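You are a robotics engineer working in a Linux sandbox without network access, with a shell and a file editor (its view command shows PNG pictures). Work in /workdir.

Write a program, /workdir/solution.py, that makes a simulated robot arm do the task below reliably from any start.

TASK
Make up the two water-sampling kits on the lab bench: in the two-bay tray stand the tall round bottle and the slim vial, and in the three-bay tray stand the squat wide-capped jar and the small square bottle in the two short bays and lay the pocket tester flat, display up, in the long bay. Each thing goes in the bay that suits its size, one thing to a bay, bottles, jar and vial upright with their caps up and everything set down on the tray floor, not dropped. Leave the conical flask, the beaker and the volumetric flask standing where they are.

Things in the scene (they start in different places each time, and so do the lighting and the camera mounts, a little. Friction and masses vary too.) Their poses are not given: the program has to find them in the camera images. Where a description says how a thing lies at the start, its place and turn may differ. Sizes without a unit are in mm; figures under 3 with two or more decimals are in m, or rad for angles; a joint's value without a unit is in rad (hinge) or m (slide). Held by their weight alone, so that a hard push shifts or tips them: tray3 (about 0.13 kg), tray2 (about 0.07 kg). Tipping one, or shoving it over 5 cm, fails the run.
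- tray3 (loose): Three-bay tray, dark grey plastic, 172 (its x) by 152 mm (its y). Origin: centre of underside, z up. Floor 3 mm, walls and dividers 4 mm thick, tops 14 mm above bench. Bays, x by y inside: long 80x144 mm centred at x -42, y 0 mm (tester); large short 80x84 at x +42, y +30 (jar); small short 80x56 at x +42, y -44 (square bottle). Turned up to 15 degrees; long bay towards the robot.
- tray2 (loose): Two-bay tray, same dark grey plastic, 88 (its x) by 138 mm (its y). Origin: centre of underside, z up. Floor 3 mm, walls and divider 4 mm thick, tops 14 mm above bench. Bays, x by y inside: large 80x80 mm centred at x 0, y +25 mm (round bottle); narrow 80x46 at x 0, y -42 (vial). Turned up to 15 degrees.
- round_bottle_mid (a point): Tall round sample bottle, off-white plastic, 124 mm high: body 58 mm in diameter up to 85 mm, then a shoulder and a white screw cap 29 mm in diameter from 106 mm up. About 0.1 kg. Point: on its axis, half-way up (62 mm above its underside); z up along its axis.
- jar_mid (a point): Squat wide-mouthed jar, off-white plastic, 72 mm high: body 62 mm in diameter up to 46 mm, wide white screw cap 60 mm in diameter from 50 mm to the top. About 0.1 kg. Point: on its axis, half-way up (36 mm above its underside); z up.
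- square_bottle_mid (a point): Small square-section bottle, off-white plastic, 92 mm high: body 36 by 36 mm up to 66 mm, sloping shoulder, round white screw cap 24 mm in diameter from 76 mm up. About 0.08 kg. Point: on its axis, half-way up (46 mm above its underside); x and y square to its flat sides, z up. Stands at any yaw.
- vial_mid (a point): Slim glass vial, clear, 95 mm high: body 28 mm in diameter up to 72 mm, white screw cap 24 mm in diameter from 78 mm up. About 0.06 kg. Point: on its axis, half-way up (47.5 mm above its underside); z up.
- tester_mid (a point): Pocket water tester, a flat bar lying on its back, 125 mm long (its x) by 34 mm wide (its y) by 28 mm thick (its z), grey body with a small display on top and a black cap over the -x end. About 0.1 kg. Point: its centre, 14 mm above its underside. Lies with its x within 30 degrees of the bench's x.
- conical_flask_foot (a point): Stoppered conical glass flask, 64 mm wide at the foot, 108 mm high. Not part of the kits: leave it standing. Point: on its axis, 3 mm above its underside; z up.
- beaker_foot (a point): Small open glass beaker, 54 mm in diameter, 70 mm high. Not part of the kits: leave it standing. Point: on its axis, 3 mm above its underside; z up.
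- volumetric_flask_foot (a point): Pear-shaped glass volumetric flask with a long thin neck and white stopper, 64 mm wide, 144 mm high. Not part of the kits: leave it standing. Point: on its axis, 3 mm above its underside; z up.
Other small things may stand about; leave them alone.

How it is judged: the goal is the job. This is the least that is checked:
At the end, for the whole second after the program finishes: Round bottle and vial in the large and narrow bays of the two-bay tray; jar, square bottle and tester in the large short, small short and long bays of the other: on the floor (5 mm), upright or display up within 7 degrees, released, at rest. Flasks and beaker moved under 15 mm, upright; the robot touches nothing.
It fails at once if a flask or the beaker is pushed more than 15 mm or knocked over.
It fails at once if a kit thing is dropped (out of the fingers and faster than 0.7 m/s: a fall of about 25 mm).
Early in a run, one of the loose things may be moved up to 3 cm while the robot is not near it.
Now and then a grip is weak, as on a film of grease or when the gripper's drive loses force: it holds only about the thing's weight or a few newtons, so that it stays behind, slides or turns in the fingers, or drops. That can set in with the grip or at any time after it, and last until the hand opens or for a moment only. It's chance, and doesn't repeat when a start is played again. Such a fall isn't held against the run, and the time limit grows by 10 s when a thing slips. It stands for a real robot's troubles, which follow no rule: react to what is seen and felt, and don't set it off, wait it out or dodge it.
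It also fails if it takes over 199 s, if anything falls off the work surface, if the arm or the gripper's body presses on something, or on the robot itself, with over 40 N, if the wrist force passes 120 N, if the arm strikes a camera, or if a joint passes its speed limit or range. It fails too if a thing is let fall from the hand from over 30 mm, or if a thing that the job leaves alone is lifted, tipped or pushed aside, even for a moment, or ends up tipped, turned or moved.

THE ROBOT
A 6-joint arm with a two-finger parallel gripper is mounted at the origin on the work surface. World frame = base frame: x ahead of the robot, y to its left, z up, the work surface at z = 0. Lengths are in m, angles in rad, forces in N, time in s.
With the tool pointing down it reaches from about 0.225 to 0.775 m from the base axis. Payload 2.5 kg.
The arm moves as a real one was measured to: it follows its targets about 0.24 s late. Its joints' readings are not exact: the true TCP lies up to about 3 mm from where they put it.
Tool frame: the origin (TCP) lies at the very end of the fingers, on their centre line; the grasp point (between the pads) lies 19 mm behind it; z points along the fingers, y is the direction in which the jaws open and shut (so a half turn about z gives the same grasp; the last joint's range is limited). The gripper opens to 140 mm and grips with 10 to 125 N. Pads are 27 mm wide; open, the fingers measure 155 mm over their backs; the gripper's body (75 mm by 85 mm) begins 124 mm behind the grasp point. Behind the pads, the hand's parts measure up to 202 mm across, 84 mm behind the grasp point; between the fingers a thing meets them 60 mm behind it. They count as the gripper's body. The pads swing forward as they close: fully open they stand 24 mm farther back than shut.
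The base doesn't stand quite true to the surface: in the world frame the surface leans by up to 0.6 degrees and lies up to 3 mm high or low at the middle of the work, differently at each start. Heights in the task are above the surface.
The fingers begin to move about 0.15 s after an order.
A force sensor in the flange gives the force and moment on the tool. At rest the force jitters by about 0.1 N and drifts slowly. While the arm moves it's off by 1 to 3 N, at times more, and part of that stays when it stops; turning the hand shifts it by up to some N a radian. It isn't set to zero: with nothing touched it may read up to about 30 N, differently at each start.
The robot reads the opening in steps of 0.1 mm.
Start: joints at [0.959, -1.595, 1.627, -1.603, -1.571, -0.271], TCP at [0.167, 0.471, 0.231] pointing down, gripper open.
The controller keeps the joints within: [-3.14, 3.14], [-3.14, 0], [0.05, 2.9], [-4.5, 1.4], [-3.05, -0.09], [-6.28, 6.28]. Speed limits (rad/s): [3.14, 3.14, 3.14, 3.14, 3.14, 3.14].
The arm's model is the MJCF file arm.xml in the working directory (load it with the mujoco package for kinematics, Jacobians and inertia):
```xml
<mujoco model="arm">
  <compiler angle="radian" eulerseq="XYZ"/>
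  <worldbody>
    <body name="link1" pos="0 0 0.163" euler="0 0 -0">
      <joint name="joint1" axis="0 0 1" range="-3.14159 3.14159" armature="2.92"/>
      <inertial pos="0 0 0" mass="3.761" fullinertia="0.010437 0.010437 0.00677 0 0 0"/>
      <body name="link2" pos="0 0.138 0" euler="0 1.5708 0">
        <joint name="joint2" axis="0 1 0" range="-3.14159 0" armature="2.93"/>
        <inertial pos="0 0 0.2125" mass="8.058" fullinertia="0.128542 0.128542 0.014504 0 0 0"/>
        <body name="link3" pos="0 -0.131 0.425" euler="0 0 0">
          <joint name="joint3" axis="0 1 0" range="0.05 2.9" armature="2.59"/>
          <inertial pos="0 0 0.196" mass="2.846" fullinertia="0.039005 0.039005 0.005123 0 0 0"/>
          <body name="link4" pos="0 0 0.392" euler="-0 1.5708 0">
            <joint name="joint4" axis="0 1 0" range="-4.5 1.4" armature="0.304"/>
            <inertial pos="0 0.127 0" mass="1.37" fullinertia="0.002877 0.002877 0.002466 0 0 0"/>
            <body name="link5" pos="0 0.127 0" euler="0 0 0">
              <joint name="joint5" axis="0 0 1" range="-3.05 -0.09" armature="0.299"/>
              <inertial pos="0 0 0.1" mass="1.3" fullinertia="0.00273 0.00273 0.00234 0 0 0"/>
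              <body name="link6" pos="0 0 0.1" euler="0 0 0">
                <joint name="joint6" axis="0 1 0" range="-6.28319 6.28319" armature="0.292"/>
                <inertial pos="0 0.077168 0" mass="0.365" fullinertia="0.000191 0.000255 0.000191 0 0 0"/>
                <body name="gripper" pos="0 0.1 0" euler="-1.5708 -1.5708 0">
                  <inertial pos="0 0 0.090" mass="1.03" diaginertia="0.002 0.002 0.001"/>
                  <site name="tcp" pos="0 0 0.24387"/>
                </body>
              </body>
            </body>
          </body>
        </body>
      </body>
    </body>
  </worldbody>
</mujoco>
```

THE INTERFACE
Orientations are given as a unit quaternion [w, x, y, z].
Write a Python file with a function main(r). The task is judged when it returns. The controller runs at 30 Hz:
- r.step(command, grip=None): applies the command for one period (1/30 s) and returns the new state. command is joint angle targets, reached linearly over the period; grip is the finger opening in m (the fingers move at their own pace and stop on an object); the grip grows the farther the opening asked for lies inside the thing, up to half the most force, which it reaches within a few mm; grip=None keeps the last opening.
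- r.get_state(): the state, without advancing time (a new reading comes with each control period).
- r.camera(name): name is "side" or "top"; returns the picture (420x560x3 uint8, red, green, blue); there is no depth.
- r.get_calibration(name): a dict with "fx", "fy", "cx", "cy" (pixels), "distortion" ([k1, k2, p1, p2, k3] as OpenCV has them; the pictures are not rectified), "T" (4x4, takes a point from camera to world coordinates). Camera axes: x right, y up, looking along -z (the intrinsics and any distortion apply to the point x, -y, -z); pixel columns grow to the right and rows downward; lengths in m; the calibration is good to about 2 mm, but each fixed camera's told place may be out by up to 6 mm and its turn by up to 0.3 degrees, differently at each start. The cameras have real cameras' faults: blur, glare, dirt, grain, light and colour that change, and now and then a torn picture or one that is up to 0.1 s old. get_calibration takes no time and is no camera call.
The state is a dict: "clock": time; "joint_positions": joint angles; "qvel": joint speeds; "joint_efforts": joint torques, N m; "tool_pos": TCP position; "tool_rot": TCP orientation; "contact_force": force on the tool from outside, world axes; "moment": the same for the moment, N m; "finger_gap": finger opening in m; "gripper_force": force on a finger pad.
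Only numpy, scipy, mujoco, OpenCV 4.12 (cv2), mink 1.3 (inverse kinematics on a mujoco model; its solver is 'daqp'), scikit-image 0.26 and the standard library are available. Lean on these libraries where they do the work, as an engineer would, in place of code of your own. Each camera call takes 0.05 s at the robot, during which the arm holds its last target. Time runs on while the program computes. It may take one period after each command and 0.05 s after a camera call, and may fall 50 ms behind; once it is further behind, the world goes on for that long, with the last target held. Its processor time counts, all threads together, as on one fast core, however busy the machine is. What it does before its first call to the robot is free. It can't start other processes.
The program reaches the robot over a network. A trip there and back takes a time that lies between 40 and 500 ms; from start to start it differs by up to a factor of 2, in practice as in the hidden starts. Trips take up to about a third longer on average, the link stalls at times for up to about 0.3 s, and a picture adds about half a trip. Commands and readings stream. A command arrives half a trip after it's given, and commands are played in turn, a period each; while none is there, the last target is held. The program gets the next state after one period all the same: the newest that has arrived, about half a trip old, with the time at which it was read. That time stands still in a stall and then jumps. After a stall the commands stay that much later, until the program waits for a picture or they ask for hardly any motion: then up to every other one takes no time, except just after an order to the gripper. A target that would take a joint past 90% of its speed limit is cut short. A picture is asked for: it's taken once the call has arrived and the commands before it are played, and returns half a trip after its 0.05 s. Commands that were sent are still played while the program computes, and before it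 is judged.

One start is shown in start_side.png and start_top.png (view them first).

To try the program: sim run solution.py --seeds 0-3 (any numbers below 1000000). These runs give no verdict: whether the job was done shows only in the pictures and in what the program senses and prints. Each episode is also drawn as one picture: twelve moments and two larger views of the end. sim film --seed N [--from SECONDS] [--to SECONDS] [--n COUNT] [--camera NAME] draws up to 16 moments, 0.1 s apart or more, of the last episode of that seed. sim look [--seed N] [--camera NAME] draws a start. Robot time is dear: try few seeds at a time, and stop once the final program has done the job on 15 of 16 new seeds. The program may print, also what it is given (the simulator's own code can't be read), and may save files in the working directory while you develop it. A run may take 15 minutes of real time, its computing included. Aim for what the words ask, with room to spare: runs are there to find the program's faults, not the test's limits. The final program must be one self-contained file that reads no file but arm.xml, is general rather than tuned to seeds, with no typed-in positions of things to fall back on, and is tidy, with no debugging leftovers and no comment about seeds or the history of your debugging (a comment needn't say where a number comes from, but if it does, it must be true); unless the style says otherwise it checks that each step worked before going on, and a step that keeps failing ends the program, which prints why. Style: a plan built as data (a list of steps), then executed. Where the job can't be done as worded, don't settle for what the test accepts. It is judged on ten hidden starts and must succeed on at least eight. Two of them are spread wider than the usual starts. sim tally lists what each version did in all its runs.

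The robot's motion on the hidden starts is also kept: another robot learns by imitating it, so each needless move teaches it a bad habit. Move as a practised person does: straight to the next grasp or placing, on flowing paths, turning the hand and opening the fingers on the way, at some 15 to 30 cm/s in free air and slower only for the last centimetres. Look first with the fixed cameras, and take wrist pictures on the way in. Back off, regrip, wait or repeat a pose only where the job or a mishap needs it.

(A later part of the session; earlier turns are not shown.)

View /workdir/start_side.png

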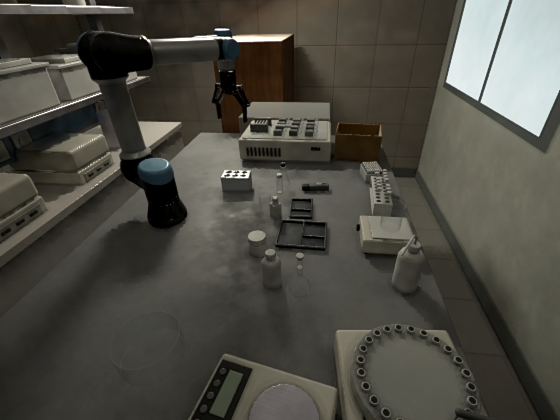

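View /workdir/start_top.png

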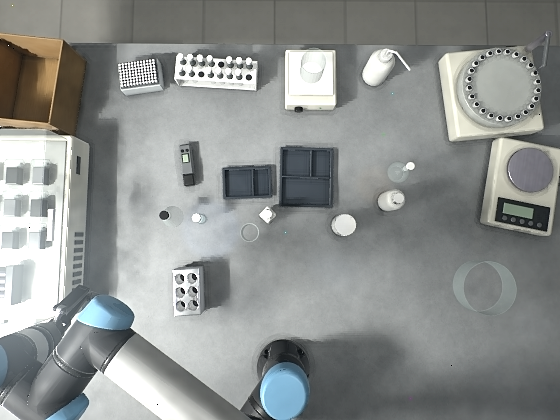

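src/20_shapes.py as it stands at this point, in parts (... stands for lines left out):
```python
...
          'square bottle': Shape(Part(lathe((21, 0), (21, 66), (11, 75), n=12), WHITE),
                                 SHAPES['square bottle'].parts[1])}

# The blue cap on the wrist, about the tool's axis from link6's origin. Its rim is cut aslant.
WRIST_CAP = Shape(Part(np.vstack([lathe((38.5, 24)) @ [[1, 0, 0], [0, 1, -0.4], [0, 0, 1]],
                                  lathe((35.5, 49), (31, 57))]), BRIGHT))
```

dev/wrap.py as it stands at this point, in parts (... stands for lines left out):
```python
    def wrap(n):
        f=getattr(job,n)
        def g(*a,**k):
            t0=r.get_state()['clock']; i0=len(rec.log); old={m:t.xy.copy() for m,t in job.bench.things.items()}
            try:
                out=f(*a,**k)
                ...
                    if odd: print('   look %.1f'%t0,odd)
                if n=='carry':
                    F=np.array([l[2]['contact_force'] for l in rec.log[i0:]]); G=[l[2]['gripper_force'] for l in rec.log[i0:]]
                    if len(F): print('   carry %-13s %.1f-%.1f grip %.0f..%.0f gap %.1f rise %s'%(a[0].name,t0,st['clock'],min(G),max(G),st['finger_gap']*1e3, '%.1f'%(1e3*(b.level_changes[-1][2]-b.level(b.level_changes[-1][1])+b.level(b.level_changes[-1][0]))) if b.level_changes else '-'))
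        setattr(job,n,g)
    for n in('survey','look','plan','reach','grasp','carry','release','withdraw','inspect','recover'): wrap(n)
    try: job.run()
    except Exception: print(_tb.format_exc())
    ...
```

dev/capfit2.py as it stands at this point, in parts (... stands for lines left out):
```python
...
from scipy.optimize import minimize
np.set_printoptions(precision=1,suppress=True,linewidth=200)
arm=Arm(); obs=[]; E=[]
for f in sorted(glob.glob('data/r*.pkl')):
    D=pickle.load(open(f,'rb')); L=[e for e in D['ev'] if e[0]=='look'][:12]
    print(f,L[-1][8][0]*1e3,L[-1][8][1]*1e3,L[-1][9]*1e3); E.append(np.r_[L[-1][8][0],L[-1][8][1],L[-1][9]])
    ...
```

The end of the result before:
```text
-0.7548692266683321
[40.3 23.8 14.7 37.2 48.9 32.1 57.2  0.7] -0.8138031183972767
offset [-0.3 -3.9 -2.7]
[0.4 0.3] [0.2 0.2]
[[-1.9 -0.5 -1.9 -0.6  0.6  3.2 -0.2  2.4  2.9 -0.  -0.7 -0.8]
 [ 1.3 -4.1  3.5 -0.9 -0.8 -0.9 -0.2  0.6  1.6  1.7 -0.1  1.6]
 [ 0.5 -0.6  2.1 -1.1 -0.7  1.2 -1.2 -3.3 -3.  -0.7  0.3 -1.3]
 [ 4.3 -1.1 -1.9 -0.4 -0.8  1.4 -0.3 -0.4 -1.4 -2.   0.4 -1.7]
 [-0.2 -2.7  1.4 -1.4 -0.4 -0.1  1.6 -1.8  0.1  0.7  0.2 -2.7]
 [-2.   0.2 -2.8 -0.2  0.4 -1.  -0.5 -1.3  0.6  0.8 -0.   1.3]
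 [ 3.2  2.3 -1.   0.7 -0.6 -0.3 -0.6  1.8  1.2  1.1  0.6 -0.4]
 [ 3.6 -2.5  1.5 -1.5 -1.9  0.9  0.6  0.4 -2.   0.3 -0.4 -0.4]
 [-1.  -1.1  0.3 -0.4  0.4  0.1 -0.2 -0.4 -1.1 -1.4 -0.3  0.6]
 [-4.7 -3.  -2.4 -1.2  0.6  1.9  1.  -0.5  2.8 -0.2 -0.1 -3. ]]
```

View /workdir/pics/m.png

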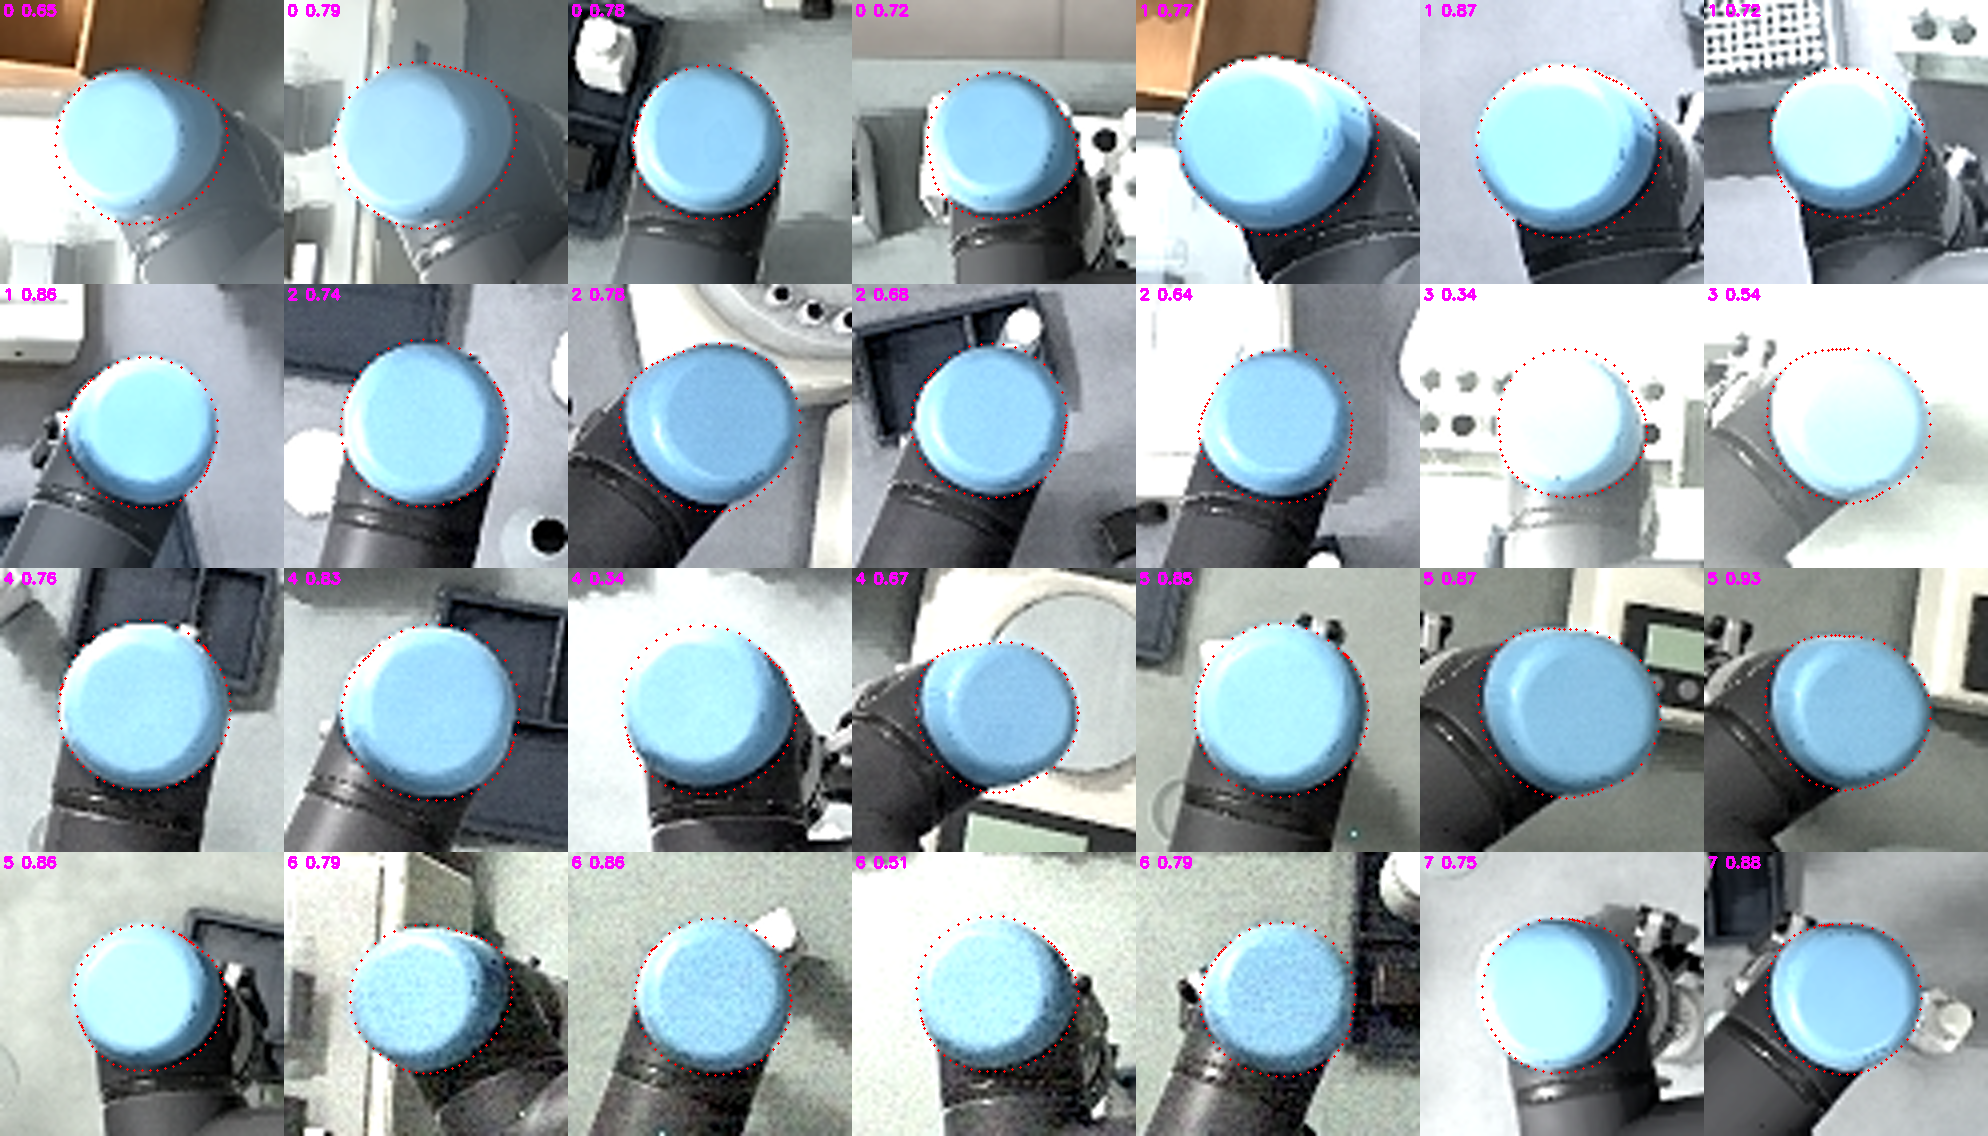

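```bash
cd /workdir; export OMP_NUM_THREADS=1 OPENBLAS_NUM_THREADS=1; cat > dev/he3.py <<'E'
import sys; sys.path.insert(0,'dev')
from handeye import *
DATA=Pool(4).map(collect,FILES)
def mk(off): return Shape(Part(np.vstack([lathe((40.3,23.8))@[[1,0,0],[0,1,-.37],[0,0,1]],lathe((37.2,48.9),(32.1,57.2),at=(0,.7))])+np.array(off)*MM,BRIGHT))
def capfn(shape,sig,thr,cams=(0,1)):
    def fn(c,im,st):
        if c.index not in cams: return []
        P=arm.wrist_cap(); s,sh=best_shift(edge_features(mask(im).astype(np.float32),.03),*shape.edges(c,P),7); p=apply(P,UP*.045)
        return [(p,(c.index,c.project(p)+sh,sig/s**2))] if s>thr else []
    return fn
def go(a): evaluate(str(a),capfn(mk(a[0]),*a[1:]),DATA)
Pool(4).map(go,[((-.3,-3.9,-2.7),.45,.4),((-.3,-3.9,-2.7),.3,.4),((-.3,-3.9,-2.7),.8,.4),((-.3,-3.9,-2.7),.45,.55),((0,-4.5,-2.7),.45,.4),((0,-3.3,-2.7),.45,.4),((0,-3.9,-1),.45,.4),((-.3,-3.9,-2.7),.45,.4,(1,))])
E
python dev/he3.py
```

```text
((-0.3, -3.9, -2.7), 0.3, 0.4) 2 looks bias [-0.3  0.7] rms x 1.9 y 1.4 max 9.1 (n=34,2) unbiased 1.8
((-0.3, -3.9, -2.7), 0.3, 0.4) all bias [-0.   0.1] rms x 1.8 y 1.0 max 8.9 (n=34,2) unbiased 1.8
     mean [-0.1 -1.1 -0.1 -1.  -0.9  0.7 -0.2 -0.5  0.4 -0.2  0.4 -0.9  0.3  0.2  0.8]
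((-0.3, -3.9, -2.7), 0.45, 0.4, (1,)) 2 looks bias [0.1 1.9] rms x 1.6 y 3.3 max 7.1 (n=34,2) unbiased 1.7
((-0.3, -3.9, -2.7), 0.45, 0.4, (1,)) all bias [0.3 1.6] rms x 1.8 y 3.1 max 7.8 (n=34,2) unbiased 1.8
     mean [ 0.4 -0.4  0.5 -0.5 -0.5  0.7 -0.2  0.   0.1 -0.   0.2 -0.9 -0.2  0.2  1. ]
((-0.3, -3.9, -2.7), 0.45, 0.4) 2 looks bias [-0.3  0.9] rms x 1.9 y 1.4 max 9.0 (n=34,2) unbiased 1.8
((-0.3, -3.9, -2.7), 0.45, 0.4) all bias [0.  0.2] rms x 1.9 y 1.1 max 8.9 (n=34,2) unbiased 1.8
     mean [ 0.  -1.1 -0.  -0.9 -0.8  0.7 -0.2 -0.4  0.3 -0.2  0.4 -0.9  0.2  0.2  0.8]
((0, -3.3, -2.7), 0.45, 0.4) 2 looks bias [0.2 0.9] rms x 1.9 y 1.2 max 8.5 (n=34,2) unbiased 1.8
((0, -3.3, -2.7), 0.45, 0.4) all bias [ 0.5 -0.2] rms x 1.9 y 0.7 max 8.5 (n=34,2) unbiased 1.8
     mean [ 0.2 -1.4  0.3 -0.9 -0.9  0.3 -0.1 -0.9  0.2 -0.1  0.4 -1.3  0.3  0.2  0.6]
((-0.3, -3.9, -2.7), 0.45, 0.55) 2 looks bias [-0.3  0.9] rms x 1.9 y 1.4 max 9.0 (n=34,2) unbiased 1.8
((-0.3, -3.9, -2.7), 0.45, 0.55) all bias [0.  0.3] rms x 1.9 y 1.2 max 8.9 (n=34,2) unbiased 1.8
     mean [ 0.1 -1.1  0.  -0.9 -0.8  0.6 -0.1 -0.4  0.3 -0.2  0.4 -0.9  0.2  0.2  0.8]
((0, -4.5, -2.7), 0.45, 0.4) 2 looks bias [-0.8  0.8] rms x 2.1 y 1.4 max 9.2 (n=34,2) unbiased 1.8
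((0, -4.5, -2.7), 0.45, 0.4) all bias [-0.7  0.2] rms x 2.0 y 1.4 max 9.6 (n=34,2) unbiased 1.8
     mean [-0.3 -1.2 -0.5 -0.9 -0.6  0.6 -0.7 -0.3  0.4 -0.3  0.5 -0.9  0.3  0.1  0.8]
((-0.3, -3.9, -2.7), 0.8, 0.4) 2 looks bias [-0.4  1.2] rms x 1.9 y 1.8 max 8.6 (n=34,2) unbiased 1.8
((-0.3, -3.9, -2.7), 0.8, 0.4) all bias [0.  0.7] rms x 1.8 y 1.4 max 8.7 (n=34,2) unbiased 1.8
     mean [ 0.2 -1.   0.1 -0.8 -0.6  0.7 -0.2 -0.2  0.1 -0.1  0.4 -0.8  0.2  0.2  0.8]
((0, -3.9, -1), 0.45, 0.4) 2 looks bias [-0.3  1.5] rms x 1.9 y 1.8 max 8.7 (n=34,2) unbiased 1.8
((0, -3.9, -1), 0.45, 0.4) all bias [-0.   0.4] rms x 1.9 y 1.3 max 9.1 (n=34,2) unbiased 1.8
     mean [-0.  -1.4  1.1 -0.7 -0.8  0.4 -0.3 -0.9  1.8 -0.1  0.4 -1.   1.4  0.1  0.7]
```

```bash
cd /workdir; export OMP_NUM_THREADS=1 OPENBLAS_NUM_THREADS=1; python - <<'E'
s=open('src/20_shapes.py').read()
a=s.index('# The blue cap')
s=s[:a]+'''# The blue cap on the wrist, about the tool's axis from link6's origin. Its rim is cut aslant.
WRIST_CAP = Shape(Part(np.vstack([lathe((40.3, 20), at=(0, -3.6)) @ [[1, 0, 0], [0, 1, -0.37], [0, 0, 1]],
                                  lathe((37.2, 46.2), (32.1, 54.5), at=(0, -2.9))]), BRIGHT))


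'''
open('src/20_shapes.py','w').write(s)

s=open('src/30_vision.py').read()
s=s.replace('''            blue = edge_features(view.image[..., 2], 2.0)
            score, shift = best_shift(blue, *WRIST_CAP.edges(view.camera, pose), reach=8)
            if score > 0.35:
                point = apply(pose, UP * 45 * MM)
                self.wrist_sightings.append((point, (view.camera.index, view.camera.project(point) + shift,
                                                     0.45 / score ** 2)))
''','''            score, shift = best_shift(edge_features(view.blueness(), 0.03), *WRIST_CAP.edges(view.camera, pose), 7)
            if score > 0.45:
                point = apply(pose, UP * 45 * MM)
                sighting = view.camera.index, view.camera.project(point) + shift, 0.4 / score ** 2
                self.wrist_sightings.append((point, sighting))
''')
s=s.replace('''    def paint(self, mask, points):''','''    def blueness(self):
        """1 where the picture is blue or burnt out, as the wrist cap is, and 0 elsewhere."""
        typical = np.median(self.image[::8, ::8], axis=(0, 1))
        red, _, blue = cv2.split(self.image * (typical.mean() / typical))
        return np.clip(np.maximum(((blue - red) / (blue + 25) - 0.08) / 0.15, (self.image[..., 2] - 235) / 15), 0, 1)

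    def paint(self, mask, points):''')
s=s.replace('''            misses /= sigmas[:, None]
            felt = [(self.level(b) - self.level(a) - rise) / (1.5 * MM) for a, b, rise in self.level_changes]
            return np.r_[x[:15] / spread, (misses / (1 + (misses / 2) ** 2) ** 0.35).ravel(), felt]
''','''            felt = [(self.level(b) - self.level(a) - rise) / MM for a, b, rise in self.level_changes]
            misses = np.r_[(misses / sigmas[:, None]).ravel(), felt]
            return np.r_[x[:15] / spread, misses / (1 + (misses / 2) ** 2) ** 0.35]
''')
s=s.replace('''    def footprint(self):''','''    @property
    def upright(self):
        return self.posture[2, 2] > 0.9

    def footprint(self):''')
s=s.replace('''@dataclass
class Thing:''','''def lying(name, pitch=0.0):
    """The posture of a bottle on its side with its cap towards +x, one end raised by the pitch."""
    shape = SHAPES[name]
    height = shape.points[:, 0].max() + shape.height / 2 * abs(np.sin(pitch))
    return frame(UP * height) @ turn('y', np.pi / 2 - pitch) @ frame(-shape.middle)


@dataclass
class Thing:''')
s=s.replace('''        if thing.name not in YAWS:
            return self.sweep(views, thing, grid(6 * MM, MM / 2), [thing.yaw], slack)
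        step = np.diff(YAWS[thing.name])[0]
''','''        if thing.name not in YAWS and thing.upright:
            return self.sweep(views, thing, grid(6 * MM, MM / 2), [thing.yaw], slack)
        step = np.diff(YAWS[thing.name] if thing.upright else FALLEN_YAWS)[0]
''')
s=s.replace("WORK_MIDDLE = np.array([0.5, 0.0])\n","WORK_MIDDLE = np.array([0.5, 0.0])\nFALLEN_YAWS = np.radians(np.arange(0, 360, 15))\n")
s=s.replace('''        for view, features in zip(views, whole):
            view.features = features
''','''        for view, features in zip(views, self.background):
            view.features = features
''').replace("        whole = [view.features.copy() for view in views]\n","        self.things, self.background = {}, [view.features.copy() for view in views]\n")
s=s.replace("        self.things = {}\n        self.wrist","        self.things = {}\n        self.background = []  # the cameras' edge features at the start\n        self.wrist")
s=s.replace('''    def neighbours(self''','''    def over_tray(self, xy):
        return any((np.abs(apply(np.linalg.inv(self.pose(self.things[name])), np.append(xy, 0))[:2])
                    < SHAPES[name].points[:, :2].max(0)).all() for name in TRAYS)

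    def relocate(self, views, name):
        """Finds a thing that has fallen, standing or lying, among the edges that are new since the start."""
        last = self.things.pop(name)
        for view, old in zip(views, self.background):
            view.features[np.sum(view.features[..., :2] * old[..., :2], axis=2) > 0.2] = 0
            for thing in self.neighbours(last):
                view.explain(thing.shape, self.pose(thing))
        found = self.candidates(views, name, 1)
        if name != 'tester':
            turns = [frame(yaw=yaw) @ lying(name) for yaw in FALLEN_YAWS]
            for _, xy, k in self.peaks(views, SHAPES[name], turns, 0.07, 4, 1):
                pitches = (0, -0.12, 0.12) if self.over_tray(xy) else (0,)
                found += [self.refine(views, Thing(name, xy, FALLEN_YAWS[k] + flip, lying(name, pitch)), 1)
                          for flip in (0, np.pi) for pitch in pitches]
        found = [thing for thing in found if not any(map(thing.overlaps, self.neighbours(last)))]
        best = max(found, key=lambda thing: thing.score, default=None)
        if best is None or best.score < 0.45:
            self.things[name] = last
            return False
        best.floor = FLOOR * self.over_tray(best.xy)
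        best.sightings = self.sight(views, best)
        self.things[name] = best
        self.adjust()
        return True

    def neighbours(self''')
open('src/30_vision.py','w').write(s)

s=open('src/40_arm.py').read()
s=s.replace('''def rotation_between(a, b):
    return Rotation.from_matrix(b[:3, :3] @ a[:3, :3].T).as_rotvec()
''','''def attitude(hand):
    """The hand's turn about the vertical and its tilt about the jaw line, which stays level."""
    return Rotation.from_matrix((hand @ DOWN)[:3, :3]).as_euler('ZYX')[:2]


def attitude_change(a, b):
    return (attitude(b) - attitude(a) + np.pi) % (2 * np.pi) - np.pi
''')
s=s.replace("rotation_between(start, goal)\n","attitude_change(start, goal)\n")
s=s.replace("    poses[:, :3, :3] = Rotation.from_rotvec(across[:, None] * spin).as_matrix() @ start[:3, :3]\n",
"    poses[:, :3, :3] = Rotation.from_euler('ZY', attitude(start) + across[:, None] * spin).as_matrix() @ DOWN[:3, :3]\n")
s=s.replace('''    def step(self, joints=None''','''    def can_take(self, goal):
        """Whether the arm gets to a tilted pose with its wrist well clear of its base and of the bench."""
        start = self.pose
        poses, _ = arc(start, goal, (0, 0), max(start[2, 3], goal[2, 3]), 0, 0)
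        try:
            joints = self.solve([*poses[::8], goal])[-1]
        except Mishap:
            return False
        wrist = np.array([self.configuration.data.body(name).xpos for name in ('link4', 'link5', 'link6')])
        return 0.5 < joints[2] < 2.45 and wrist[:, 2].min() > 0.19 and np.linalg.norm(wrist[:, :2], axis=1).min() > 0.24

    def nearer_way(self, goal):
        """The goal or its half turn, which is the same grasp: the smaller turn that joint 6 allows."""
        def effort(pose):
            spin = attitude_change(self.pose, pose)[0]
            return abs(spin) + 10 * (abs(self.target[5] - spin) > 4)
        return min((goal, goal @ HALF_TURN), key=effort)

    def step(self, joints=None''')
s=s.replace("    FAR = 0.03\n","    FAR = 0.035\n")
s=s.replace('''"""One row per hand pose, one column per thing. A load is (name, its pose in the hand)."""''','''"""Yields, per hand pose, the distance to each thing. A load is (name, its pose in the hand)."""''')
s=s.replace('''        table = np.full((len(hands), count), self.FAR)
        for row, hand, gap in zip(table, hands, np.broadcast_to(gaps, len(hands))):''','''        for hand, gap in zip(hands, gaps):''')
s=s.replace('''            np.minimum.at(row, np.where(np.isin(a, moving), b, a), self.data.contact.dist)
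        return table
''','''            row = np.full(count, self.FAR)
            np.minimum.at(row, np.where(is_moving[a], b, a), self.data.contact.dist)
            yield row
''')
s=s.replace('''        self.model.geom_contype[:] = np.isin(self.owner, moving)
''','''        is_moving = np.isin(np.arange(count + 3), moving)
        self.model.geom_contype[:] = is_moving[self.owner]
''')
s=s.replace('''        ends = self.distances(layout, [start, goal], gaps, load).min(0)
        needed = np.minimum(0.022, np.where(ends > 8 * MM, 0.7 * ends, ends - 2 * MM))
        needed[[self.names.index(name) for name in TRAYS]] = -np.inf

        def clear(*shape):
            poses, openings = arc(start, goal, gaps, *shape)
            return (self.distances(layout, poses[::2], openings[::2], load) >= needed).all()

        lowest = max(start[2, 3], goal[2, 3], floor)
        height = next((h for h in lowest + np.arange(0, 0.16, 0.02) if clear(h, 1, 1)), None)
        if height is None:
            raise Mishap('there is no clear way for the hand')
        straights = np.arange(0.025, 0.2, 0.02)
        rise = next((s for s in straights if clear(height, s, 1)), 1)
        fall = next((s for s in straights if clear(height, rise, s)), 1)
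        return arc(start, goal, gaps, height, rise, fall)
''','''        layout = {name: pose for name, pose in layout.items() if name not in TRAYS}
        lowest = max(start[2, 3], goal[2, 3], floor)
        heights = lowest + np.arange(0, 0.17, 0.02)
        shafts = [frame(UP * h) @ end for end in (start, goal) for h in np.arange(0, 0.12, 0.02)]
        ends = np.min([*self.distances(layout, shafts, np.repeat(gaps, len(shafts) / 2), load)], axis=0)
        needed = np.minimum(0.85 * ends, ends - 3 * MM)

        def clear(height, rise, fall, part=slice(None)):
            poses, openings = arc(start, goal, gaps, height, rise, fall)
            if fall < 1:
                poses, openings = poses[::-1], openings[::-1]
            return all((row >= needed).all() for row in self.distances(layout, poses[::2], openings[::2], load))

        height = next((h for h in heights if clear(h, 1, 1)), None)
        if height is None:
            raise Mishap('there is no clear way for the hand')
        straights = np.arange(0.025, 0.2, 0.02)
        rise = next((s for s in straights if clear(height, s, 1)), 1)
        fall = next((s for s in straights if clear(height, rise, s)), 1)
        return arc(start, goal, gaps, height, rise, fall)
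'''.replace(", part=slice(None)","").replace("len(shafts) / 2","len(shafts) // 2"))
open('src/40_arm.py','w').write(s)
E
cat > src/50_plan.py <<'E'
# ---------------------------------------------------------------- planning

@dataclass(frozen=True)
class Grip:
    """A way to hold a thing, in mm: the width between the pads and where the tips are on it."""
    width: float
    height: float
    room: float = 28    # how much wider the fingers stand on the way in
    along: float = 0
    tilt: float = 0     # rad between the fingers and the thing's z axis
    cost: float = 0

    @property
    def opening(self):
        return (self.width + self.room) * MM

    @property
    def parting(self):
        return (self.width + 16) * MM

    @property
    def hand(self):
        """The hand's pose in the thing's frame."""
        tips = frame((self.along * MM, 0, self.height * MM))
        return tips @ turn('y', -self.tilt) @ DOWN @ frame(UP * setback(self.width * MM))


GRIPS = {
    'tester': (Grip(34, 11), Grip(34, 11, 18, cost=0.3),
               Grip(34, 11, 20, along=16, cost=0.5), Grip(34, 11, 20, along=-16, cost=0.5)),
    'jar': (Grip(62, 30), Grip(62, 36, 18, cost=0.3), Grip(60, 54, 20, cost=0.6)),
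    'square bottle': (Grip(36, 38), Grip(36, 50, 20, cost=0.3)),
    'round bottle': (Grip(58, 60), Grip(29, 108, cost=0.6)),
    'vial': (Grip(28, 44), Grip(28, 56, 20, cost=0.3), Grip(24, 80, 24, cost=0.6)),
}
FALLEN_GRIP_HEIGHT = {'jar': 32, 'square bottle': 44, 'round bottle': 60, 'vial': 52}

# The turns about its own axis at which a thing can be gripped, and at which it can go in its bay.
ANY_TURN = np.radians(np.arange(0, 180, 15))
TURNS = {'tester': ((0.0,), (np.pi / 2,)), 'square bottle': ((0.0, np.pi / 2),) * 2}


def fallen_grip(name, tilt):
    """A grip on a thing that lies on its side, with the pads' lowest corner clear of the bench."""
    width = GRIPS[name][0].width
    beyond_axis = min(width / 2 - 5 - 13.5 * np.cos(tilt), 10)
    return Grip(width, FALLEN_GRIP_HEIGHT[name], along=beyond_axis, tilt=tilt)


@dataclass(frozen=True)
class Transfer:
    """One thing taken to its bay or, if `stopover` is given, to that place on the bench."""
    name: str
    grip: Grip
    pick_turn: float
    place_turn: float
    stopover: Thing = None

    def pick(self, bench):
        return bench.pose(bench.things[self.name]) @ frame(yaw=self.pick_turn) @ self.grip.hand

    def place(self, bench):
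        base = bench.pose(self.stopover) if self.stopover else bay_pose(bench, self.name)
        return base @ frame(yaw=self.place_turn) @ self.grip.hand


@dataclass(frozen=True)
class Step:
    action: str
    transfer: Transfer = None

    def __str__(self):
        return self.action.replace('_', ' ') + (f' ({self.transfer.name})' if self.transfer else '')


def bay_pose(bench, name):
    """The middle of the floor of the thing's bay."""
    tray_name, (x, y, _, _) = BAYS[name]
    pose = bench.pose(bench.things[tray_name]) @ frame((x * MM, y * MM, 0))
    pose[2, 3] = bench.level(pose[:2, 3]) + FLOOR
    return pose


def in_bay(bench, name):
    thing, (_, _, length, width) = bench.things[name], BAYS[name][1]
    pose = np.linalg.inv(bay_pose(bench, name)) @ bench.pose(thing)
    extent = np.abs(apply(pose, thing.shape.points)[:, :2]).max(0)
    return thing.upright and (extent < np.array([length, width]) * MM / 2 + 2 * MM).all()


def turning(a, b):
    """The angle between the jaw lines of every pose in a and every pose in b."""
    return np.arccos(np.minimum(np.abs(np.array(a)[:, :3, 1] @ np.array(b)[:, :3, 1].T), 1))


def squeeze(distances):
    """The cost of coming close to things."""
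    return (np.maximum(0.02 - np.min(distances, axis=-1), 0) / 0.01) ** 2


def without(layout, *names):
    return {name: pose for name, pose in layout.items() if name not in names}


def choose_transfers(bench, space, hand, names):
    """The order and the grips that leave the fingers most room for the least travel and turning."""
    before = bench.layout()
    after = before | {name: bay_pose(bench, name) @ frame(yaw=np.pi / 2 * (name == 'tester')) for name in names}
    options = {name: [] for name in names}
    for name in names:
        pick_turns, place_turns = TURNS.get(name, (ANY_TURN, ANY_TURN))
        for grip in GRIPS[name]:
            picks = [Transfer(name, grip, angle, 0).pick(bench) for angle in pick_turns]
            places = [Transfer(name, grip, 0, angle).place(bench) for angle in place_turns]
            now, later = (np.array([*space.distances(without(layout, name), picks, [grip.opening] * len(picks)),
                                    *space.distances(without(layout, name, BAYS[name][0]), places,
                                                     [grip.parting] * len(places))])
                          for layout in (before, after))
            options[name].append((grip, pick_turns, place_turns, picks, places, now, later))

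    def best_transfer(name, done, hand):
        choices = []
        for grip, pick_turns, place_turns, picks, places, now, later in options[name]:
            tight = squeeze(np.where([other in done for other in space.names], later, now))
            cost = (grip.cost + 0.25 * (turning([hand], picks).T + turning(picks, places))
                    + tight[:len(picks), None] + tight[len(picks):])
            i, j = np.unravel_index(cost.argmin(), cost.shape)
            travel = np.linalg.norm(picks[i][:2, 3] - hand[:2, 3])
            choices.append((cost[i, j] + 2 * travel, places[j], Transfer(name, grip, pick_turns[i], place_turns[j])))
        return min(choices, key=lambda choice: choice[0])

    # For each set of things done and each last thing: the cost so far, the hand's pose, the transfers.
    best = {frozenset(): {None: (0.0, hand, [])}}
    for size in range(len(names)):
        for done in [done for done in best if len(done) == size]:
            for (spent, pose, transfers), name in itertools.product(best[done].values(), names):
                if name not in done:
                    cost, place, transfer = best_transfer(name, done, pose)
                    endings = best.setdefault(done | {name}, {})
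                    if name not in endings or spent + cost < endings[name][0]:
                        endings[name] = (spent + cost, place, transfers + [transfer])
    return min(best[frozenset(names)].values(), key=lambda ending: ending[0])[2]


def choose_righting(bench, space, arm, name):
    """Transfers that stand a fallen thing in its bay: gripped leaning one way, set down leaning the
    other. If it lies so that the hand cannot lean over it, it is first laid down afresh."""
    thing, others = bench.things[name], without(bench.layout(), name)

    def tightness(pose, gap, layout, load=None):
        palm = apply(pose, UP * -0.2)
        if palm[0] > max(pose[0, 3], 0.66) + MM or abs(palm[1]) > max(abs(pose[1, 3]), 0.5) + MM:
            return np.inf
        return squeeze(next(space.distances(layout, [pose], [gap], load)))

    def workable(options, pose_of):
        return next((option for cost, option in sorted(options, key=lambda pair: pair[0])
                     if cost < 3 and arm.can_take(pose_of(option))), None)

    endings = []
    for tilt in np.radians((45, 55, 35)):
        grip = fallen_grip(name, tilt)
        transfers = [Transfer(name, grip, 0, angle)
                     for angle in np.radians(np.arange(0, 360, 90 if name in TURNS else 30))]
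        layout = without(others, BAYS[name][0])
        ending = workable([(tightness(t.place(bench), grip.parting, layout)
                            + 0.1 * abs(attitude_change(t.pick(bench), t.place(bench))[0]), t) for t in transfers],
                          lambda t: t.place(bench))
        if ending and workable([(tightness(ending.pick(bench), grip.opening, others), ending)],
                               lambda t: t.pick(bench)):
            return [ending]
        endings += [ending] * bool(ending)

    flat, options = fallen_grip(name, np.pi / 2), []
    for ending, shift, yaw in itertools.product(endings[:1], grid(0.16, 0.08).reshape(-1, 3), FALLEN_YAWS[::3]):
        stopover = Thing(name, thing.xy + shift[:2], yaw, lying(name))
        pose = bench.pose(stopover)
        if 0.35 < stopover.xy[0] < 0.6 and abs(stopover.xy[1]) < 0.4:
            cost = (tightness(pose @ flat.hand, flat.parting, others, (name, np.linalg.inv(flat.hand)))
                    + tightness(pose @ ending.grip.hand, ending.grip.opening, others)
                    + 2 * np.linalg.norm(shift) + 0.1 * (1 - np.cos(yaw - thing.yaw)))
            options.append((cost, stopover))
    stopover = workable(options, lambda place: bench.pose(place) @ endings[0].grip.hand)
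    return [Transfer(name, flat, 0, 0, stopover), endings[0]] if stopover else []


def build_plan(transfers):
    steps = [Step(action, transfer) for transfer in transfers
             for action in ('reach', 'grasp', 'carry', 'release')]
    return steps + [Step('withdraw'), Step('inspect')]


E
cat > src/60_job.py <<'E'
# ---------------------------------------------------------------- execution

PINCH = 2 * MM          # ordered inside the thing: a light grip, which gives way when the thing lands
WEAK_GRIP = 8.0         # N
TOUCH, FIRM = 5.0, 12.0  # N
CREEP = 0.01            # m/s
RIM = (6 * MM, 16 * MM)  # heights above the floor at which a touch may be the top of a wall
UNSETTLED = 10.0        # s from the start during which a thing may yet be moved
ATTEMPTS = 4


class Replan(Exception):
    """The bench is no longer as the plan took it to be."""


class Job:
    def __init__(self, robot):
        self.arm, self.space = Arm(), Space()
        self.robot = robot
        self.arm.connect(robot)
        self.bench = Bench([Camera(name, index, robot.get_calibration(name))
                            for index, name in enumerate(('top', 'side'))])
        self.status = {}     # what the last look said of each thing
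        self.sure = set()    # things seen where they will stay
        self.lost = set()    # things whose place is not known
        self.load = None     # the thing in the hand, and its pose there

    # ---- seeing

    def photograph(self, count=1):
        pictures = [[self.robot.camera(camera.name) for camera in self.bench.cameras] for _ in range(count)]
        self.arm.state = self.robot.get_state()
        covers = self.arm.limbs()
        if self.load:
            covers.append(apply(self.arm.pose @ self.load[1], SHAPES[self.load[0]].points))
        return [View(camera, shots, covers) for camera, shots in zip(self.bench.cameras, zip(*pictures))]

    def survey(self):
        self.bench.survey(self.photograph(3))
        return [name for name in (*TRAYS, *BAYS) if name not in self.bench.things]

    def look(self, count=1):
        """Brings the cameras' poses and the places of all things up to date."""
        views, state = self.photograph(count), self.arm.state
        if np.abs(state['qvel']).max() < 0.02:
            self.bench.sight_wrist(views, self.arm.wrist_cap())
        things = without(self.bench.things, *self.lost, self.load and self.load[0])
        self.status = {name: self.bench.follow(views, thing) for name, thing in things.items()}
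        self.bench.adjust()
        for name, thing in things.items():
            near = np.linalg.norm(thing.xy - state['tool_pos'][:2]) < 0.1
            if self.status[name] in ('there', 'moved') and (near or state['clock'] > UNSETTLED):
                self.sure.add(name)
            if self.status[name] == 'moved':
                print(f'the {name} has moved')
        return views

    # ---- moving

    def route(self, goal, gap):
        """A path over the things, and over any glassware whose place is in doubt."""
        things, start = self.bench.things, self.arm.pose
        doubtful = [SHAPES[name].height for name in GLASSWARE if name not in things or things[name].score < 0.38]
        floor = max([50 * MM] + doubtful) + 20 * MM
        if self.load:
            floor -= min((apply(end @ self.load[1], SHAPES[self.load[0]].points)[:, 2] - end[2, 3]).min()
                         for end in (start, goal))
        if np.linalg.norm(goal[:2, 3] - start[:2, 3]) < 10 * MM and np.abs(attitude_change(start, goal)).max() < 0.1:
            floor = 0
        layout = without(self.bench.layout(), *self.lost)
        return self.space.route(layout, start, goal, (self.arm.gap, gap), floor, self.load)

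    def go(self, goal, gap):
        self.arm.move(*self.route(goal, gap))

    def direct(self, goal):
        """A path to a pose that is almost straight above or below the hand."""
        start = self.arm.pose
        return arc(start, goal, (0, 0), max(start[2, 3], goal[2, 3]), 0, 0.02)[0]

    def set_fingers(self, gap):
        for part_way in np.linspace(self.arm.gap, gap, 7)[1:]:
            self.arm.step(gap=part_way)

    def await_fingers(self):
        """Waits until the fingers have come to rest after an order."""
        gaps = []
        while len(gaps) < 30 and not (len(gaps) > 8 and np.ptp(gaps[-3:]) < 0.3 * MM and clock < self.arm.state['clock']):
            clock = self.arm.state['clock']
            self.arm.step()
            gaps.append(self.arm.state['finger_gap'])

    def bear(self, poses, goal=None, force=TOUCH):
        """Moves the load while watching the grip. Over the goal it stops at a touch, and returns
        how far above the goal that was, with the force and moment read before it."""
        arm, states = self.arm, []

        def wrench(some):
            return np.median([np.r_[s['contact_force'], s['moment']] for s in some], axis=0)

        def touched():
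            states.append(arm.state)
            self.weakest = min(self.weakest, arm.state['gripper_force'])
            if len(states) > 1 and all(s['gripper_force'] < 0.7 and s['finger_gap'] < arm.gap + 0.3 * MM
                                       for s in states[-2:]):
                arm.step()
                raise Mishap(f'the {self.load[0]} slipped out of the fingers')
            return (goal is not None and len(states) > 8
                    and np.linalg.norm(arm.state['tool_pos'][:2] - goal[:2, 3]) < 4 * MM
                    and arm.state['contact_force'][2] - wrench(states[-24:-3])[2] > force)

        if arm.move(poses, stop=touched):
            return arm.state['tool_pos'][2] - goal[2, 3], wrench(states[-24:-3])
        return None, None

    def off_the_rim(self, unloaded):
        """A step away from where the load is borne, as the wrist's force and moment tell it."""
        self.arm.wait(0.25)
        state = self.arm.state
        (fx, fy, fz), (mx, my, _) = state['contact_force'] - unloaded[:3], state['moment'] - unloaded[3:]
        sensor = self.arm.wrist_cap()[:3, 3]
        lever = sensor[2] - self.bench.level(state['tool_pos'][:2]) - 14 * MM
        contact = sensor[:2] + np.array([lever * -fx - my, mx - lever * fy]) / max(fz, 1)
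        away = (self.arm.pose @ self.load[1])[:2, 3] - contact
        return frame(np.append(6 * MM * away / np.linalg.norm(away), 0))

    # ---- the steps

    def reach(self, transfer):
        """Brings the open hand round the thing, with a look on the way if its place is in doubt."""
        arm, name, thing = self.arm, transfer.name, self.bench.things[transfer.name]
        goal = arm.nearer_way(transfer.pick(self.bench))
        if name in self.sure:
            return self.go(goal, transfer.grip.opening)
        goal[2, 3] = max(apply(self.bench.pose(thing), thing.shape.points)[:, 2].max() + 0.025, 0.07)
        self.go(goal, transfer.grip.opening)
        arm.wait(0.15)
        self.look()
        if self.status[name] == 'gone':
            self.lost.add(name)
            raise Mishap(f'the {name} is not where it was')
        self.sure.add(name)
        if any(status == 'moved' and np.linalg.norm(self.bench.things[other].xy - goal[:2, 3]) < 0.2
               for other, status in self.status.items()):
            raise Replan
        arm.move(self.direct(arm.nearer_way(transfer.pick(self.bench))))

    def grasp(self, transfer):
        """Closes the fingers, looking round meanwhile, and grips afresh if the hold feels wrong."""
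        arm, name, width = self.arm, transfer.name, transfer.grip.width * MM
        self.load = name, np.linalg.inv(arm.pose) @ self.bench.pose(self.bench.things[name])
        self.sure.discard(name)
        self.set_fingers(width - PINCH)
        self.look()
        for _ in range(3):
            force, excess = arm.state['gripper_force'], arm.state['finger_gap'] - width
            if force > WEAK_GRIP and excess < 3 * MM:
                self.first_grip = self.weakest = force
                return
            if force < 0.5 and excess < 0.3 * MM - PINCH:
                raise Mishap(f'the fingers closed on nothing where the {name} should be')
            print(f'the grip on the {name} is {"weak" if force <= WEAK_GRIP else "askew"}: gripping afresh')
            for gap in (max(transfer.grip.parting, arm.state['finger_gap'] + 6 * MM), width - PINCH):
                self.set_fingers(gap)
                self.await_fingers()
        self.bench.things[name].yaw += np.pi / 6 * (name == 'square bottle' and excess > 3 * MM)
        raise Mishap(f'the fingers get no proper hold on the {name}')

    def carry(self, transfer):
        """Takes the thing to its place and lowers it until it is felt to stand."""
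        arm, bench, name = self.arm, self.bench, transfer.name
        picked, source = transfer.pick(bench), bench.things[name]
        offset = frame(UP * (arm.pose[2, 3] - picked[2, 3]))
        flip = HALF_TURN if picked[:3, 1] @ arm.pose[:3, 1] < 0 else frame()

        def target():
            goal = offset @ transfer.place(bench) @ flip
            return arm.nearer_way(goal) if source.upright else goal

        if transfer.stopover or BAYS[name][0] in self.sure:
            approach = self.route(frame(UP * 6 * MM) @ target(), arm.gap)[0]
        else:
            self.bear(self.route(frame(UP * 0.04) @ target(), arm.gap)[0])
            arm.wait(0.15)
            self.look()
            approach = self.route(frame(UP * 6 * MM) @ target(), arm.gap)[0]
        goal = target()
        rise, unloaded = self.bear(with_creep(approach, 14 * MM), goal)
        steady = self.weakest > 0.8 * self.first_grip
        if rise is not None and rise < RIM[0] and steady and source.upright:
            a, b = source.xy, goal[:2, 3]
            bench.level_changes.append((a, b, bench.level(b) - bench.level(a) + rise))
        elif rise is not None and RIM[0] < rise < RIM[1] and steady and not transfer.stopover:
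            print(f'the {name} has met the rim of its bay: moving it over')
            goal = self.off_the_rim(unloaded) @ goal
            approach, _ = arc(arm.pose, frame(UP * rise) @ goal, (0, 0), goal[2, 3] + rise + 5 * MM, 1, 1)
            rise, _ = self.bear(with_creep(approach, rise + 6 * MM), goal)
        if rise is not None and rise > RIM[0]:
            self.settle(goal, unloaded)
        standing = arm.pose @ self.load[1]
        bench.things[name] = transfer.stopover or Thing(
            name, (goal @ self.load[1])[:2, 3], np.arctan2(standing[1, 0], standing[0, 0]), floor=FLOOR)

    def settle(self, goal, unloaded):
        """Goes on down with a thing that has slid or turned in the fingers, until it bears firmly."""
        def firm():
            return self.arm.state['contact_force'][2] - unloaded[2] > FIRM

        self.arm.wait(0.25)
        depth = self.arm.pose[2, 3] - goal[2, 3]
        if depth > MM and not firm():
            self.arm.move(with_creep(self.arm.pose[None], depth), stop=firm)

    def release(self, transfer):
        self.set_fingers(transfer.grip.parting)
        if any(name not in self.sure and not in_bay(self.bench, name) for name in BAYS):
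            self.look()
        else:
            self.status = {}
        for _ in range(30):
            if self.arm.state['finger_gap'] > (transfer.grip.width + 3) * MM:
                break
            self.arm.step()
        else:
            raise Mishap('the fingers do not open')
        self.load = None
        if 'moved' in self.status.values() or transfer.stopover:
            raise Replan

    def withdraw(self, _):
        """Lifts the hand clear of everything."""
        goal = self.arm.pose
        goal[2, 3] = max(goal[2, 3], 0.16)
        self.arm.move(self.direct(goal))

    def inspect(self, _):
        self.arm.wait(0.15)
        self.look()
        self.lost |= {name for name in BAYS if self.status.get(name) == 'gone' and name not in self.sure}
        wrong = [name for name in BAYS if name in self.lost or not in_bay(self.bench, name)]
        if wrong:
            raise Mishap('not in its bay: ' + ', '.join(wrong))

    def make_way(self, _):
        """Draws the hand back towards the base, out of the cameras' way."""
        pose = self.arm.pose
        bearing = np.arctan2(pose[1, 3], pose[0, 3])
        self.go(frame((0.3 * np.cos(bearing), 0.3 * np.sin(bearing), 0.2), attitude(pose)[0]) @ DOWN, self.arm.gap)

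    def search(self, _):
        self.arm.wait(0.15)
        for name in sorted(self.lost):
            if self.bench.relocate(self.look(2), name):
                self.lost.remove(name)
                print(f'found the {name}, {"standing" if self.bench.things[name].upright else "lying"}')
        raise Replan

    # ---- running the plan

    def plan(self):
        """The steps still to do: fallen things first, as they may roll."""
        bench = self.bench
        waiting = [name for name in BAYS if name not in self.lost and not in_bay(bench, name)]
        standing = [name for name in waiting if bench.things[name].upright]
        rightings = (choose_righting(bench, self.space, self.arm, name) for name in waiting if name not in standing)
        transfers = next(filter(None, rightings), [])
        hand = transfers[-1].place(bench) if transfers else self.arm.pose
        return build_plan(transfers + choose_transfers(bench, self.space, hand, standing))

    def recover(self):
        """Lets go of what is left in the hand, sees how things stand, and returns the next steps."""
        self.sure &= set(TRAYS)
        if self.load:
            name, self.load = self.load[0], None
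            left_behind = np.linalg.norm(self.arm.state['tool_pos'][:2] - self.bench.things[name].xy) < 0.05
            self.set_fingers(self.arm.state['finger_gap'] + 20 * MM)
            self.look()
            if not (left_behind and self.status[name] in ('there', 'moved')):
                self.lost.add(name)
        return [Step('make_way'), Step('search')] if self.lost else self.plan()

    def run(self):
        if (missing := self.survey()) and (missing := self.survey()):
            return print('giving up: cannot find the ' + ', '.join(missing))
        plan, failures = self.plan(), Counter()
        while plan:
            step = plan.pop(0)
            try:
                getattr(self, step.action)(step.transfer)
            except Replan:
                plan = self.plan()
            except Mishap as mishap:
                failures[str(step)] += 1
                print(f'{step}: {mishap}')
                if failures[str(step)] == ATTEMPTS:
                    return print(f'giving up: {step} has failed {ATTEMPTS} times')
                plan = self.recover()
        print('both kits are made up')


def main(r):
    Job(r).run()
E
python - <<'E'
s=open('src/40_arm.py').read()
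s=s.replace('''class Arm:''','''def with_creep(poses, depth):
    """The path, running on without a stop into a slow descent of the given depth."""
    count = round(depth / (CREEP * DT))
    poses = np.concatenate([poses, np.tile(poses[-1], (max(count - 6, 0, count - len(poses)), 1, 1))])
    poses[-count:, 2, 3] -= CREEP * DT * np.arange(1, count + 1)
    return poses


class Arm:''').replace("SPEED, LIFT_SPEED, TURN_SPEED = 0.27, 0.22, 1.5","SPEED, LIFT_SPEED, CREEP = 0.27, 0.22, 0.01  # m/s\nTURN_SPEED = 1.5  # rad/s")
open('src/40_arm.py','w').write(s)
s=open('src/60_job.py').read().replace("CREEP = 0.01            # m/s\n","")
s=s.replace('''        gaps = []
        while len(gaps) < 30 and not (len(gaps) > 8 and np.ptp(gaps[-3:]) < 0.3 * MM and clock < self.arm.state['clock']):
            clock = self.arm.state['clock']
            self.arm.step()
            gaps.append(self.arm.state['finger_gap'])
''','''        until = self.arm.state['clock'] + 0.45
        while self.arm.state['clock'] < until:
            self.arm.step()
''').replace('"""Waits until the fingers have come to rest after an order."""','"""Waits for a reading taken after the fingers have obeyed their last order."""')
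s=s.replace('''        if transfer.stopover or BAYS[name][0] in self.sure:
            approach = self.route(frame(UP * 6 * MM) @ target(), arm.gap)[0]
        else:
''','''        if not transfer.stopover and BAYS[name][0] not in self.sure:
''').replace('''            approach = self.route(frame(UP * 6 * MM) @ target(), arm.gap)[0]
        goal = target()
''','''        goal = target()
        approach, _ = self.route(frame(UP * 6 * MM) @ goal, arm.gap)
''').replace("        self.load = None     # the thing in the hand, and its pose there\n","        self.load = None     # the thing in the hand, and its pose there\n        self.first_grip = self.weakest = 0.0\n")
open('src/60_job.py','w').write(s)
s=open('src/30_vision.py').read()
s=s.replace('''    def middle(self, thing):''','''    def layout(self):
        return {name: self.pose(thing) for name, thing in self.things.items()}

    def middle(self, thing):''')
open('src/30_vision.py','w').write(s)
s=open('dev/wrap.py').read()
s=s.replace("'inspect','recover')","'inspect','recover','search','make_way')")
s=s.replace("i0=len(rec.log); old","i0=len(rec.log); nl=len(job.bench.level_changes); old").replace("if b.level_changes else","if len(b.level_changes)>nl else")
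open('dev/wrap.py','w').write(s)
E
bash dev/build.sh
cat > dev/replay.py <<'E'
"replays the looks of logged runs, reporting statuses"
import sys,pickle,glob; sys.path.insert(0,'.')
from solution import *
from multiprocessing import Pool
def one(f):
    D=pickle.load(open(f,'rb')); arm=Arm(); cams=[Camera(n,i,D['cal'][n]) for i,n in enumerate(('top','side'))]
    def views(k,cnt=1):
        arm.state=D['shots'][k-1][2]; L=arm.limbs()
        return [View(c,[x[1] for x in D['shots'][k-2*cnt:k] if x[0]==c.name],L) for c in cams]
    b=Bench(cams); b.survey(views(6,3)); out=f+'\n'; held=None; seen={}
    for i,e in enumerate(D['ev'][:-1]):
        if e[0]!='look': continue
        nxt=D['ev'][i+1]; v=views(e[5]); held=nxt[6] if nxt[0] in('grasp','release','carry') else None
        if nxt[0]=='release': P=e[7][held]; b.things[held]=Thing(held,arm.state['tool_pos'][:2],np.arctan2(P[1,0],P[0,0]),floor=FLOOR); seen[held]=''
        if np.abs(arm.state['qvel']).max()<.02: b.sight_wrist(v,arm.wrist_cap())
        st={n:b.follow(v,t) for n,t in b.things.items() if n!=held}; b.adjust()
        for n in seen: seen[n]+=st.get(n,'-')[0]
        odd={k:x for k,x in st.items() if x in('moved','gone') and k not in seen}
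        if odd: out+='   %.1f %s\n'%(e[1],odd)
    for n in seen: out+='   %-14s %-14s in_bay %s off %s\n'%(n,seen[n],in_bay(b,n),np.round((np.linalg.inv(bay_pose(b,n))@b.pose(b.things[n]))[:2,3]*1e3,1))
    return out
print(''.join(Pool(4).map(one,[f'data/r{a}.pkl' for a in sys.argv[1:]] or sorted(glob.glob('data/r*.pkl')))))
E
python dev/replay.py
```

```text
data/r0.pkl
   6.6 {'vial': 'moved'}
   tester         -tttttttttt    in_bay True off [1.4 1.6]
   square bottle  -ttttttt       in_bay True off [ 3.8 -2.2]
   round bottle   -tttht         in_bay True off [ 3.4 -3.9]
   jar            -ttt           in_bay True off [4.6 1.5]
   vial           -t             in_bay True off [ 2.9 -6.4]
data/r1.pkl
   round bottle   -tthttttttt    in_bay True off [ 0.7 -0.2]
   vial           -ttttttt       in_bay True off [-0.5 -0.8]
   tester         -ttttt         in_bay True off [ 1.1 -1.7]
   jar            -ttt           in_bay True off [ 2.  -1.7]
   square bottle  -t             in_bay True off [ 2.5 -1. ]
data/r10.pkl
   8.6 {'tester': 'moved'}
   vial           -tttttttttttttttttttt in_bay True off [ 1.5 -0.8]
   square bottle  -ttttttttttttttttt in_bay True off [3.9 0.2]
   round bottle   -ttttttttttttt in_bay True off [5.1 1. ]
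   tester         -tttgggggggg   in_bay True off [ 3.7 -4.6]
   jar            -ttttttt       in_bay True off [ 3.8 -1.2]
data/r11.pkl
   6.1 {'round bottle': 'moved'}
   tester         -tttttttttttttttt in_bay True off [-3.5 -1.9]
   square bottle  -ttttttttttttt in_bay True off [0.3 2.2]
   vial           -ttttttttttt   in_bay True off [ 2.6 -1.3]
   round bottle   -ttttttttt     in_bay True off [ 2.  -2.7]
   jar            -ttttttt       in_bay True off [ 1.6 -1. ]
data/r12.pkl
   7.1 {'jar': 'moved', 'beaker': 'gone'}
   8.3 {'beaker': 'gone'}
   10.1 {'beaker': 'gone'}
   23.1 {'beaker': 'gone'}
   25.0 {'beaker': 'gone'}
   29.6 {'volumetric flask': 'gone'}
   vial           -ttttttttttt   in_bay True off [ 2.7 -1.3]
   round bottle   -tttttttt      in_bay True off [2.5 0.9]
   square bottle  -ttttt         in_bay True off [ 3.5 -1.3]
   tester         -ttt           in_bay True off [ 3.2 -2.8]
   jar            -t             in_bay True off [ 3.3 -0.2]
data/r15.pkl
   7.2 {'vial': 'moved', 'beaker': 'gone'}
   8.1 {'beaker': 'gone'}
   35.5 {'beaker': 'gone'}
   38.1 {'beaker': 'gone'}
   49.8 {'beaker': 'gone'}
   51.8 {'beaker': 'gone'}
   53.4 {'beaker': 'gone'}
   54.3 {'beaker': 'gone'}
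   55.9 {'beaker': 'gone'}
   56.7 {'beaker': 'gone'}
   58.4 {'beaker': 'gone'}
   59.3 {'beaker': 'gone'}
   round bottle   -tttttttttttttttttt in_bay True off [ 1.3 -0.3]
   vial           -ttttttttttttt in_bay True off [ 0.2 -1.3]
   tester         -ttttttttttt   in_bay True off [1.7 1. ]
   square bottle  -ttttttttt     in_bay True off [ 1.6 -1.7]
   jar            -ttttttt       in_bay True off [1.9 1.7]
data/r16.pkl
   8.3 {'two-bay tray': 'moved'}
   tester         -tttttttttt    in_bay True off [ 3.3 -0.7]
   vial           -ttttttt       in_bay True off [ 1.3 -0.2]
   round bottle   -ttttt         in_bay True off [2.  0.6]
   jar            -ttt           in_bay True off [ 4.2 -3. ]
   square bottle  -t             in_bay True off [3.4 1.4]
data/r17.pkl
   8.4 {'three-bay tray': 'moved'}
   12.8 {'beaker': 'gone'}
   round bottle   -tttttttttttttttt in_bay True off [-0.  -4.7]
   vial           -ttttttttttttt in_bay True off [ 2.1 -3.2]
   square bottle  -ttttttttttt   in_bay True off [ 5.6 -1.5]
   tester         -ttttttttt     in_bay True off [5.3 3.6]
   jar            -ttttttt       in_bay True off [ 5.  -1.4]
data/r18.pkl
   27.5 {'tester': 'gone'}
   31.0 {'tester': 'gone'}
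   33.5 {'tester': 'gone'}
   35.5 {'tester': 'gone'}
   38.0 {'tester': 'gone'}
   40.0 {'tester': 'gone'}
   42.6 {'tester': 'gone'}
   44.6 {'tester': 'gone'}
   vial           -ttttttttt     in_bay True off [-1.1 -2.1]
   round bottle   -ttttttt       in_bay True off [1.4 2.9]
data/r9.pkl
   4.7 {'vial': 'moved'}
   vial           -tttttttttt    in_bay True off [-4.3 -1.2]
   square bottle  -ttttttt       in_bay True off [ 0.  -0.1]
   tester         -ttttt         in_bay True off [ 0.9 -0. ]
   jar            -ttt           in_bay True off [0.5 0.7]
   round bottle   -t             in_bay True off [0.9 1.4]
```

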